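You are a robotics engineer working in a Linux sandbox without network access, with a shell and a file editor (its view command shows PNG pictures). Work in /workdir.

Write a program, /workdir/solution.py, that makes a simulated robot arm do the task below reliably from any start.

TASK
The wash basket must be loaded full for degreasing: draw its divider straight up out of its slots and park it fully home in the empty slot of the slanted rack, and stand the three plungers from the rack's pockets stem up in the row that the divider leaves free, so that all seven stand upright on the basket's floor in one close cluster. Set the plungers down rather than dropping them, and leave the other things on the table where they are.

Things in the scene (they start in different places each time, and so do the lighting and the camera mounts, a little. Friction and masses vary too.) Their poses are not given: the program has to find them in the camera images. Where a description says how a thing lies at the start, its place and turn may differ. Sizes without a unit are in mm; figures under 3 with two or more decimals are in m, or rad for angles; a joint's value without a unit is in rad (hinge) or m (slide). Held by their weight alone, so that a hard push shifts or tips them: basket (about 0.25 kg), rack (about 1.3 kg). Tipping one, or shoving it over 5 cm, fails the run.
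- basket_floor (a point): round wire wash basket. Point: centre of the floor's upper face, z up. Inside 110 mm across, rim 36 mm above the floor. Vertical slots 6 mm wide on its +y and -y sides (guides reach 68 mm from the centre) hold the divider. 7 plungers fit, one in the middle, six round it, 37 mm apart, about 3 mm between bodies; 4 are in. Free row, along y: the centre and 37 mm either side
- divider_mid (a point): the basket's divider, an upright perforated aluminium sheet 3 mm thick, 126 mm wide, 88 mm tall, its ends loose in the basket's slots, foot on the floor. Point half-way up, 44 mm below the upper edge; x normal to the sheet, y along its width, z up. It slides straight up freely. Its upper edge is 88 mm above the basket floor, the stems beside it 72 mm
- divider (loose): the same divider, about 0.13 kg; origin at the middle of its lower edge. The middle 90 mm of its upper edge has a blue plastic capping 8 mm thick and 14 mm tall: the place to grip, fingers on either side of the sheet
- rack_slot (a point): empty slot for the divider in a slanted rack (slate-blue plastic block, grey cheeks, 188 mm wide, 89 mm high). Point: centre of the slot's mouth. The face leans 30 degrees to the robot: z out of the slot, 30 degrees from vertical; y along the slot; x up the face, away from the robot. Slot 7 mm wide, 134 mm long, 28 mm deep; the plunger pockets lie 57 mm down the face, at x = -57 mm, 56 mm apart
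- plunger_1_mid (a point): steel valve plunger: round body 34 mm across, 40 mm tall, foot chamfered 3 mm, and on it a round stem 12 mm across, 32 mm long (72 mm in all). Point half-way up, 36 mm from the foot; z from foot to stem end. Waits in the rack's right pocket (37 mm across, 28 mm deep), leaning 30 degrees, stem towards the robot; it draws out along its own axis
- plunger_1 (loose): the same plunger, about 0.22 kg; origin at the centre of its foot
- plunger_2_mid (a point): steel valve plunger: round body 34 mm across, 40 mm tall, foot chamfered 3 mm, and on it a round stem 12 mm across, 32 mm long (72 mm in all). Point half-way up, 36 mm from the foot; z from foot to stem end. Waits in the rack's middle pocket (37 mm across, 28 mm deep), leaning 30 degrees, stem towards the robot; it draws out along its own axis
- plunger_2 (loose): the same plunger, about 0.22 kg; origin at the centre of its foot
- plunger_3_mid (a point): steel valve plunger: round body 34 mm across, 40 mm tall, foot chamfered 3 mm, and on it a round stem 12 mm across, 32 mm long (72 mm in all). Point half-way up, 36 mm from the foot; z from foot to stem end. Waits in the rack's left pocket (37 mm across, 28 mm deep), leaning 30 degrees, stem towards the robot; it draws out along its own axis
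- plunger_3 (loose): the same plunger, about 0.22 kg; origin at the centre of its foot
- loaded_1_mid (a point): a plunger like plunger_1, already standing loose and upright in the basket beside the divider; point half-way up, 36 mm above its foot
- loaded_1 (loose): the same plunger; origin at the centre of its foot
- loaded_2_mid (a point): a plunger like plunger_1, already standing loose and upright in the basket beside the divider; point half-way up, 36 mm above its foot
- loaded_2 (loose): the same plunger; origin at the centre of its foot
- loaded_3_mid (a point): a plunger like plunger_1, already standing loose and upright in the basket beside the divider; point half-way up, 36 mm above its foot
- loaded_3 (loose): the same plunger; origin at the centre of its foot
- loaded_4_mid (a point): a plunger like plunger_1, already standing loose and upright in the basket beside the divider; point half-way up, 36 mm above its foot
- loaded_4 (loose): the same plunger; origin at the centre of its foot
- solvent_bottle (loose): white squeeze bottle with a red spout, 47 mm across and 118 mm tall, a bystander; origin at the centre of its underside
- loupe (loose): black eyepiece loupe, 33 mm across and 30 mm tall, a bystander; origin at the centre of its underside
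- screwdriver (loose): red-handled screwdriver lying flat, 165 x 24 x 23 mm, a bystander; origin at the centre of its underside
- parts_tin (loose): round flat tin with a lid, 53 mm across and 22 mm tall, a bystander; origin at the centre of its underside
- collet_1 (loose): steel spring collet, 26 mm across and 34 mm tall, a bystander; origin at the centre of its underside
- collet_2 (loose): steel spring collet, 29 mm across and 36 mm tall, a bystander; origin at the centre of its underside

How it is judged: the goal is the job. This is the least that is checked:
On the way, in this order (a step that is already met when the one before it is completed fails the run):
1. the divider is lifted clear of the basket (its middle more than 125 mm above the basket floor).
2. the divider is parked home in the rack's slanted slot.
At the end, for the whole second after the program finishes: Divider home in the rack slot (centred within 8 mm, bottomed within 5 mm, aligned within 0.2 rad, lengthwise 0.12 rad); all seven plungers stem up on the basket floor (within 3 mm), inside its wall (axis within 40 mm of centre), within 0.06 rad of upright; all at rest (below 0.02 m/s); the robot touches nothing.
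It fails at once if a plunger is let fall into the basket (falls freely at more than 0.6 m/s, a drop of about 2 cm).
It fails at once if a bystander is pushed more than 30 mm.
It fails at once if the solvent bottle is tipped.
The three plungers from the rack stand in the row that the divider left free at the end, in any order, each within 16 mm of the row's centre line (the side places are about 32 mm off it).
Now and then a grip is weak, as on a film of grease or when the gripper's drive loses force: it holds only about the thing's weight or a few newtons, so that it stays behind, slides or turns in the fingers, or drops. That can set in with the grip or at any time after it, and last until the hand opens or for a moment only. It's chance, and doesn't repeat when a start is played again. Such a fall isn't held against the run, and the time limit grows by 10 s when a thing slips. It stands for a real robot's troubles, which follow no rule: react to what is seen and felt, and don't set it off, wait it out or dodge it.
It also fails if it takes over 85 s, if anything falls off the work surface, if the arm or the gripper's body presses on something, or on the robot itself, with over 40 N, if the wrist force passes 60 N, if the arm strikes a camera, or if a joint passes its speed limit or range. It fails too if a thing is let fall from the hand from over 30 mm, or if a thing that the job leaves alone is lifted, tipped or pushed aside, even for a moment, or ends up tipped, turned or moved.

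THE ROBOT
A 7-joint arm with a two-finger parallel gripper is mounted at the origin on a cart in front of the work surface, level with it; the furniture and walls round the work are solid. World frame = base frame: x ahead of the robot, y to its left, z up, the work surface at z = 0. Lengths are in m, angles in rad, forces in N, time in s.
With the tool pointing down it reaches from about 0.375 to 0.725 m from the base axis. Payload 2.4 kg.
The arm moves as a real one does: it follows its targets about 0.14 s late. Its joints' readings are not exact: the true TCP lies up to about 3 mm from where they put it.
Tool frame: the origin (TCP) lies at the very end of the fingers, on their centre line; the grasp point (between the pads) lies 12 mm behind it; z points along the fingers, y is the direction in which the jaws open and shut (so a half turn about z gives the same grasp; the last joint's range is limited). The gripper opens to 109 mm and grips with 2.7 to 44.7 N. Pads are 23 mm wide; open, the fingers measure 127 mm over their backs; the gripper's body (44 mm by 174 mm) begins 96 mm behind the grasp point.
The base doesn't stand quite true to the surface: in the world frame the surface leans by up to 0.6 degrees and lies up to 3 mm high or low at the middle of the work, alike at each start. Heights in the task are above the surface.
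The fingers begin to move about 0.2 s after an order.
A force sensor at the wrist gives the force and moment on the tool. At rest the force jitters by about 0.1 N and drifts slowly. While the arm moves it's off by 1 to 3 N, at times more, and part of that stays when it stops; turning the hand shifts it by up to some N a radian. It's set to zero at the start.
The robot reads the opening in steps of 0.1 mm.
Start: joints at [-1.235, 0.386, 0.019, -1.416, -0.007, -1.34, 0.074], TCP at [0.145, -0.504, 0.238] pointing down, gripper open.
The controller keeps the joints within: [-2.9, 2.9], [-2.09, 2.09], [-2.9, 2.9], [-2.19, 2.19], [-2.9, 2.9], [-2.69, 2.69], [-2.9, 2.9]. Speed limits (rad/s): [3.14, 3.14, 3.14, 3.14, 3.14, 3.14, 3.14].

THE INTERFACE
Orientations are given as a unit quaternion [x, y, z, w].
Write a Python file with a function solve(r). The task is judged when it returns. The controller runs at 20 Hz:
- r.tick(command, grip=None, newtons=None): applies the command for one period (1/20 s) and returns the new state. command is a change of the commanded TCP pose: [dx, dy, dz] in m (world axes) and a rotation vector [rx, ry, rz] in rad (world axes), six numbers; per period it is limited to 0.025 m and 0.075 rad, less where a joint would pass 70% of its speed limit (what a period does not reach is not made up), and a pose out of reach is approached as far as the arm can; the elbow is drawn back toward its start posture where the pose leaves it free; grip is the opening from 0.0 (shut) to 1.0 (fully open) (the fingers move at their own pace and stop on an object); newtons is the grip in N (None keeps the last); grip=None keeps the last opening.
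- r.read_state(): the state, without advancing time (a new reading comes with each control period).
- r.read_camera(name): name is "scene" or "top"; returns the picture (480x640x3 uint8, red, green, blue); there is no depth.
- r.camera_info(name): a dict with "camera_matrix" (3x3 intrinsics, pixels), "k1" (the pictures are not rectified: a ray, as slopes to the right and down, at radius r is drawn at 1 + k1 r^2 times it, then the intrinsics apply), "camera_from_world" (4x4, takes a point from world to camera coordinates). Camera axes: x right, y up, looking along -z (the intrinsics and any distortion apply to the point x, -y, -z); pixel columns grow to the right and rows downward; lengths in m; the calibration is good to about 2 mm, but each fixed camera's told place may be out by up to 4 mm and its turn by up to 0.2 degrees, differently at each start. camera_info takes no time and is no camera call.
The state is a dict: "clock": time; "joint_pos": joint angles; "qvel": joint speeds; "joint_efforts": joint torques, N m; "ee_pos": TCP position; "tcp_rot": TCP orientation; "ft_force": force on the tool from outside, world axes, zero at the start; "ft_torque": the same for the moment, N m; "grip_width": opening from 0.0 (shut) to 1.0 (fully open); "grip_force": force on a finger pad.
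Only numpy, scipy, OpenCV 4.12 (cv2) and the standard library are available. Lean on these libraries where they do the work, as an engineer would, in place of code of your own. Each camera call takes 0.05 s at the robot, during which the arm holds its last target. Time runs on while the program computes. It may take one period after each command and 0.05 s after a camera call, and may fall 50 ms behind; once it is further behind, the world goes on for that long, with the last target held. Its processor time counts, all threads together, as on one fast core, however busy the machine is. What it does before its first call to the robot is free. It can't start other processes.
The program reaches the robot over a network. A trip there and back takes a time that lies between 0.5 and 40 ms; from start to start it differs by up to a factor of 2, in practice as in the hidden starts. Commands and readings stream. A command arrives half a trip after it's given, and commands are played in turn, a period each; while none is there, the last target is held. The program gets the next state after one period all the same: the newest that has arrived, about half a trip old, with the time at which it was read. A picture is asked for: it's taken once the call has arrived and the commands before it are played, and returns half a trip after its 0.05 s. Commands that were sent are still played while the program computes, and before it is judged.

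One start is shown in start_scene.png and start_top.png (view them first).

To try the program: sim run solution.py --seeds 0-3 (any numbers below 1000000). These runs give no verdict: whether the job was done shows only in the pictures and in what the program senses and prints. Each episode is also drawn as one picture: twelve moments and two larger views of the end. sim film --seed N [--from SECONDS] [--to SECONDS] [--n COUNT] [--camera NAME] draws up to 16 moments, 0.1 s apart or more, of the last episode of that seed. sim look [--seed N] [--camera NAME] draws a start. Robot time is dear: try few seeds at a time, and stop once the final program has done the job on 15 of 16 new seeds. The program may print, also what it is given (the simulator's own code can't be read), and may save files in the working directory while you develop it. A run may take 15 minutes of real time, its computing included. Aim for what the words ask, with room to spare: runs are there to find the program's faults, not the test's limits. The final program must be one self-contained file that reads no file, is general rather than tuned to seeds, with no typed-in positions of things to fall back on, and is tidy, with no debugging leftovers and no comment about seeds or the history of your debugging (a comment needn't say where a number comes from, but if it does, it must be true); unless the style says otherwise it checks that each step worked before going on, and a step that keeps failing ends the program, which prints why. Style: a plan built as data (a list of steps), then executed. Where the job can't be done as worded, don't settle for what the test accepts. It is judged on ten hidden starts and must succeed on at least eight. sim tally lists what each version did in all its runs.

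View /workdir/start_scene.png

View /workdir/start_top.png

```bash
cd /workdir; ls -la; sim --help; sim run --help; sim look --help; sim film --help; nproc; python3 -V; python3 -c "import matplotlib; print('mpl')"
```

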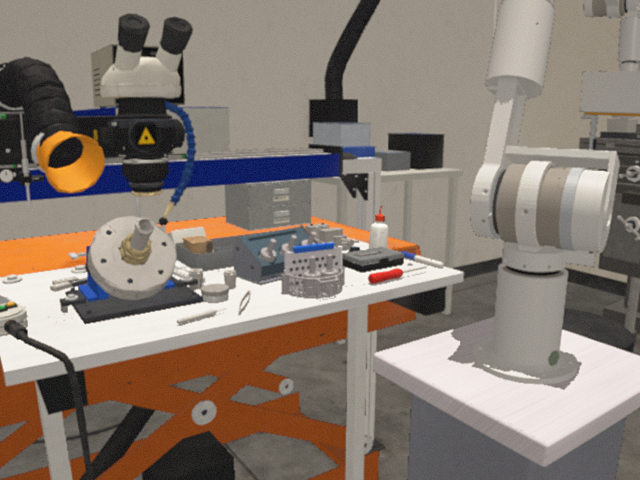

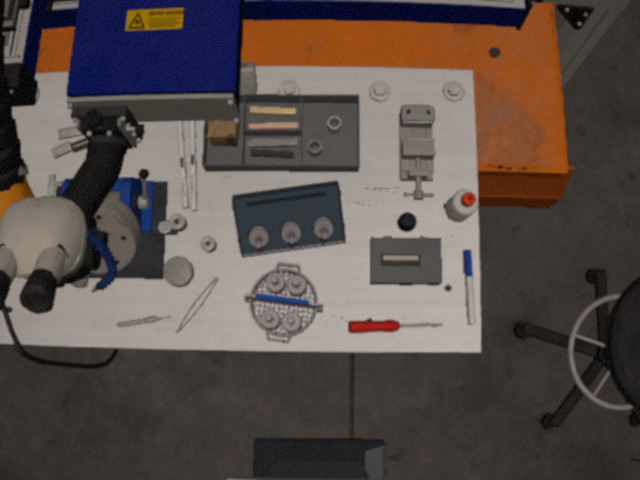

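```text
total 1020
drwxr-xr-x  3 agent agent   4096 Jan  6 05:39 .
drwxr-xr-x 23 root  root    4096 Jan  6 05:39 ..
drwxr-xr-x  2 agent agent   4096 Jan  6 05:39 pics
-rw-r--r--  1 agent agent 523887 Jan  1  1970 start_scene.png
-rw-r--r--  1 agent agent 506460 Jan  1  1970 start_top.png
usage: sim [-h] {run,look,film,tally} ...

positional arguments:
  {run,look,film,tally}

options:
  -h, --help            show this help message and exit
usage: sim run [-h] [--seeds SEEDS] [--film] program

positional arguments:
  program

options:
  -h, --help     show this help message and exit
  --seeds SEEDS
  --film
usage: sim look [-h] [--seed SEED] [--camera CAMERA]

options:
  -h, --help       show this help message and exit
  --seed SEED
  --camera CAMERA
usage: sim film [-h] [--seed SEED] [--from START] [--to STOP] [--n N]
                [--camera CAMERA]

options:
  -h, --help       show this help message and exit
  --seed SEED
  --from START
  --to STOP
  --n N
  --camera CAMERA
4
Python 3.13.15
Traceback (most recent call last):
  File "<string>", line 1, in <module>
    import matplotlib; print('mpl')
    ^^^^^^^^^^^^^^^^^
ModuleNotFoundError: No module named 'matplotlib'
```

```bash
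cd /workdir; mkdir -p d; cat > grab.py <<'E'
import numpy as np, pickle, time
def solve(r):
    s=r.read_state(); print(s)
    D={'s':s}
    for c in ('top','scene'):
        D[c+'_info']=r.camera_info(c); print(D[c+'_info'])
        D[c]=[r.read_camera(c) for _ in range(4)]
    pickle.dump(D,open('d/g_%d.pkl'%(time.time()*1000),'wb'))
E
time sim run grab.py --seeds 0-3; ls d pics; sim look --seed 5; sim look --seed 5 --camera foo
```

```text
seed 0: ran (1.71 s)
  peaks (forces smoothed over 0.04 s; joint_speed as a share of its limit): {'wrist_N': 0.1, 'joint_speed': 0.0}
  printed:
    {'clock': 0.0, 'joint_pos': array([-1.23268013,  0.38573237,  0.02186668, -1.41926887, -0.00471043,
           -1.34148659,  0.07569128]), 'qvel': array([-1.18453298e-03, -7.62798052e-04, -8.03013394e-04,  3.38143327e-04,
            1.03308386e-03,  6.92592033e-04, -3.75459914e-05]), 'joint_efforts': array([-1.79039383e-01, -2.39792939e+01, -1.07170704e+00,  8.49726652e+00,
           -3.59203843e-01, -1.21550272e-02,  1.30803125e-02]), 'ee_pos': array([ 0.14815329, -0.50181702,  0.23724797]), 'tcp_rot': array([ 0.7999942 , -0.60000016, -0.00104562, -0.00282847]), 'ft_force': array([0., 0., 0.]), 'ft_torque': array([-0.00239512, -0.00154925, -0.00360263]), 'grip_force': 0.0, 'grip_width': 0.9996510560146924}
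    {'camera_matrix': array([[779.65347007,   0.        , 328.51864103],
           [  0.        , 779.65347007, 267.23420379],
           [  0.        ,   0.        ,   1.        ]]), 'k1': -0.30010647777371857, 'camera_from_world': array([[ 0.00403589, -0.9999806 , -0.00474559,  0.01288919],
           [ 0.98665522,  0.00320955,  0.16279182, -0.5403926 ],
           [-0.16277343, -0.00533927,  0.98664903, -1.30099204],
           [ 0.        ,  0.        ,  0.        ,  1.        ]])}
    {'camera_matrix': array([[561.20144536,   0.        , 326.73662612],
           [  0.        , 561.20144536, 243.36920799],
           [  0.        ,   0.        ,   1.        ]]), 'k1': -0.10552662387684342, 'camera_from_world': array([[-0.55927484, -0.82829215, -0.0338197 ,  0.26950835],
           [ 0.15958846, -0.14761063,  0.97608536, -0.15101021],
           [-0.81347598,  0.54050275,  0.21474077, -0.77934045],
           [ 0.        ,  0.        ,  0.        ,  1.        ]])}
seed 1: ran (1.71 s)
  peaks (forces smoothed over 0.04 s; joint_speed as a share of its limit): {'wrist_N': 0.1, 'joint_speed': 0.0}
  printed:
    {'clock': 0.0, 'joint_pos': array([-1.23267873,  0.38573367,  0.02186472, -1.41927028, -0.00471003,
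           -1.34148286,  0.0756885 ]), 'qvel': array([-1.03241518e-03, -3.76473294e-04,  1.18165881e-03,  1.23806480e-03,
            1.16366281e-03, -9.70181314e-05,  2.60480514e-04]), 'joint_efforts': array([-1.78306037e-01, -2.39738371e+01, -1.06908376e+00,  8.50376223e+00,
           -3.54342999e-01, -1.00592354e-02,  1.29948738e-02]), 'ee_pos': array([ 0.14815342, -0.50181756,  0.23724686]), 'tcp_rot': array([ 0.79999488, -0.59999925, -0.00104528, -0.00282806]), 'ft_force': array([0., 0., 0.]), 'ft_torque': array([ 0.00355511, -0.00813394,  0.00240651]), 'grip_force': 0.0, 'grip_width': 0.9996510560146924}
    {'camera_matrix': array([[779.65347007,   0.        , 328.51864103],
           [  0.        , 779.65347007, 267.23420379],
           [  0.        ,   0.        ,   1.        ]]), 'k1': -0.30010647777371857, 'camera_from_world': array([[-1.92177004e-02, -9.99813741e-01, -1.77867128e-03,
             4.90656218e-03],
           [ 9.90204610e-01, -1.92790126e-02,  1.38286475e-01,
            -5.09787600e-01],
           [-1.38295009e-01,  8.96299543e-04,  9.90390674e-01,
            -1.31077088e+00],
           [ 0.00000000e+00,  0.00000000e+00,  0.00000000e+00,
             1.00000000e+00]])}
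    {'camera_matrix': array([[561.20144536,   0.        , 326.73662612],
           [  0.        , 561.20144536, 243.36920799],
           [  0.        ,   0.        ,   1.        ]]), 'k1': -0.10552662387684342, 'camera_from_world': array([[-0.53725346, -0.84334598, -0.01123744,  0.30492952],
           [ 0.1787916 , -0.12689979,  0.975669  , -0.1600378 ],
           [-0.82425256,  0.52217239,  0.21896053, -0.77195168],
           [ 0.        ,  0.        ,  0.        ,  1.        ]])}
seed 2: ran (1.71 s)
  peaks (forces smoothed over 0.04 s; joint_speed as a share of its limit): {'wrist_N': 0.1, 'joint_speed': 0.0}
  printed:
    {'clock': 0.0, 'joint_pos': array([-1.23267683,  0.38573371,  0.02186563, -1.41926901, -0.00471157,
           -1.34148173,  0.07568943]), 'qvel': array([ 5.04182753e-04,  3.85747278e-05,  6.81909450e-04, -4.20233171e-04,
            1.03524704e-03, -6.27802817e-04, -6.10778405e-05]), 'joint_efforts': array([-1.79137826e-01, -2.39788459e+01, -1.07723938e+00,  8.49720700e+00,
           -3.57708896e-01, -1.17846822e-02,  7.17792539e-03]), 'ee_pos': array([ 0.14815465, -0.50181825,  0.23724729]), 'tcp_rot': array([ 0.79999553, -0.5999984 , -0.0010446 , -0.00282694]), 'ft_force': array([0., 0., 0.]), 'ft_torque': array([ 0.00089534,  0.00467106, -0.00254404]), 'grip_force': 0.0, 'grip_width': 0.9996510560146924}
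    {'camera_matrix': array([[779.65347007,   0.        , 328.51864103],
           [  0.        , 779.65347007, 267.23420379],
           [  0.        ,   0.        ,   1.        ]]), 'k1': -0.30010647777371857, 'camera_from_world': array([[-0.02879412, -0.99948704, -0.01401993,  0.01793357],
           [ 0.98708971, -0.03064217,  0.15720996, -0.52379596],
           [-0.15755892, -0.00931221,  0.98746568, -1.32931543],
           [ 0.        ,  0.        ,  0.        ,  1.        ]])}
    {'camera_matrix': array([[561.20144536,   0.        , 326.73662612],
           [  0.        , 561.20144536, 243.36920799],
           [  0.        ,   0.        ,   1.        ]]), 'k1': -0.10552662387684342, 'camera_from_world': array([[-0.54554405, -0.83807334, -0.00384262,  0.26836383],
           [ 0.18518636, -0.12501626,  0.97471891, -0.16266305],
           [-0.81736632,  0.5310405 ,  0.22340163, -0.78264668],
           [ 0.        ,  0.        ,  0.        ,  1.        ]])}
seed 3: ran (1.71 s)
  peaks (forces smoothed over 0.04 s; joint_speed as a share of its limit): {'wrist_N': 0.1, 'joint_speed': 0.0}
  printed:
    {'clock': 0.0, 'joint_pos': array([-1.2326782 ,  0.38573346,  0.02186422, -1.41926917, -0.00470814,
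           -1.34148361,  0.07568988]), 'qvel': array([-3.88145070e-05,  2.43880865e-04, -1.46781765e-04, -1.78029725e-04,
            5.31265434e-04, -1.51957389e-03, -1.96734719e-04]), 'joint_efforts': array([-1.73597756e-01, -2.39765156e+01, -1.07439044e+00,  8.49222357e+00,
           -3.57850763e-01, -8.61742115e-03,  1.41337304e-02]), 'ee_pos': array([ 0.14815409, -0.50181748,  0.2372473 ]), 'tcp_rot': array([ 0.79999435, -0.59999995, -0.0010446 , -0.0028286 ]), 'ft_force': array([0., 0., 0.]), 'ft_torque': array([-0.00236608, -0.00328928, -0.00502989]), 'grip_force': 0.0, 'grip_width': 0.9996510560146924}
    {'camera_matrix': array([[779.65347007,   0.        , 328.51864103],
           [  0.        , 779.65347007, 267.23420379],
           [  0.        ,   0.        ,   1.        ]]), 'k1': -0.30010647777371857, 'camera_from_world': array([[-0.01245373, -0.99984105, -0.01275827,  0.01075107],
           [ 0.98927084, -0.01417746,  0.1454036 , -0.52247572],
           [-0.14556137, -0.01081057,  0.98929016, -1.32872632],
           [ 0.        ,  0.        ,  0.        ,  1.        ]])}
    {'camera_matrix': array([[561.20144536,   0.        , 326.73662612],
           [  0.        , 561.20144536, 243.36920799],
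           [  0.        ,   0.        ,   1.        ]]), 'k1': -0.10552662387684342, 'camera_from_world': array([[-0.53311252, -0.84587264,  0.01704455,  0.28611485],
           [ 0.18981392, -0.09994936,  0.97671941, -0.18141558],
           [-0.82447663,  0.52393663,  0.21384266, -0.77776706],
           [ 0.        ,  0.        ,  0.        ,  1.        ]])}
4 run
d:
g_1799213973026.pkl
g_1799213973180.pkl
g_1799213973298.pkl
g_1799213973381.pkl

pics:
picture: /workdir/pics/look_1.png

real	0m14.869s
user	0m0.025s
sys	0m0.004s
refused: cameras: scene, top
```

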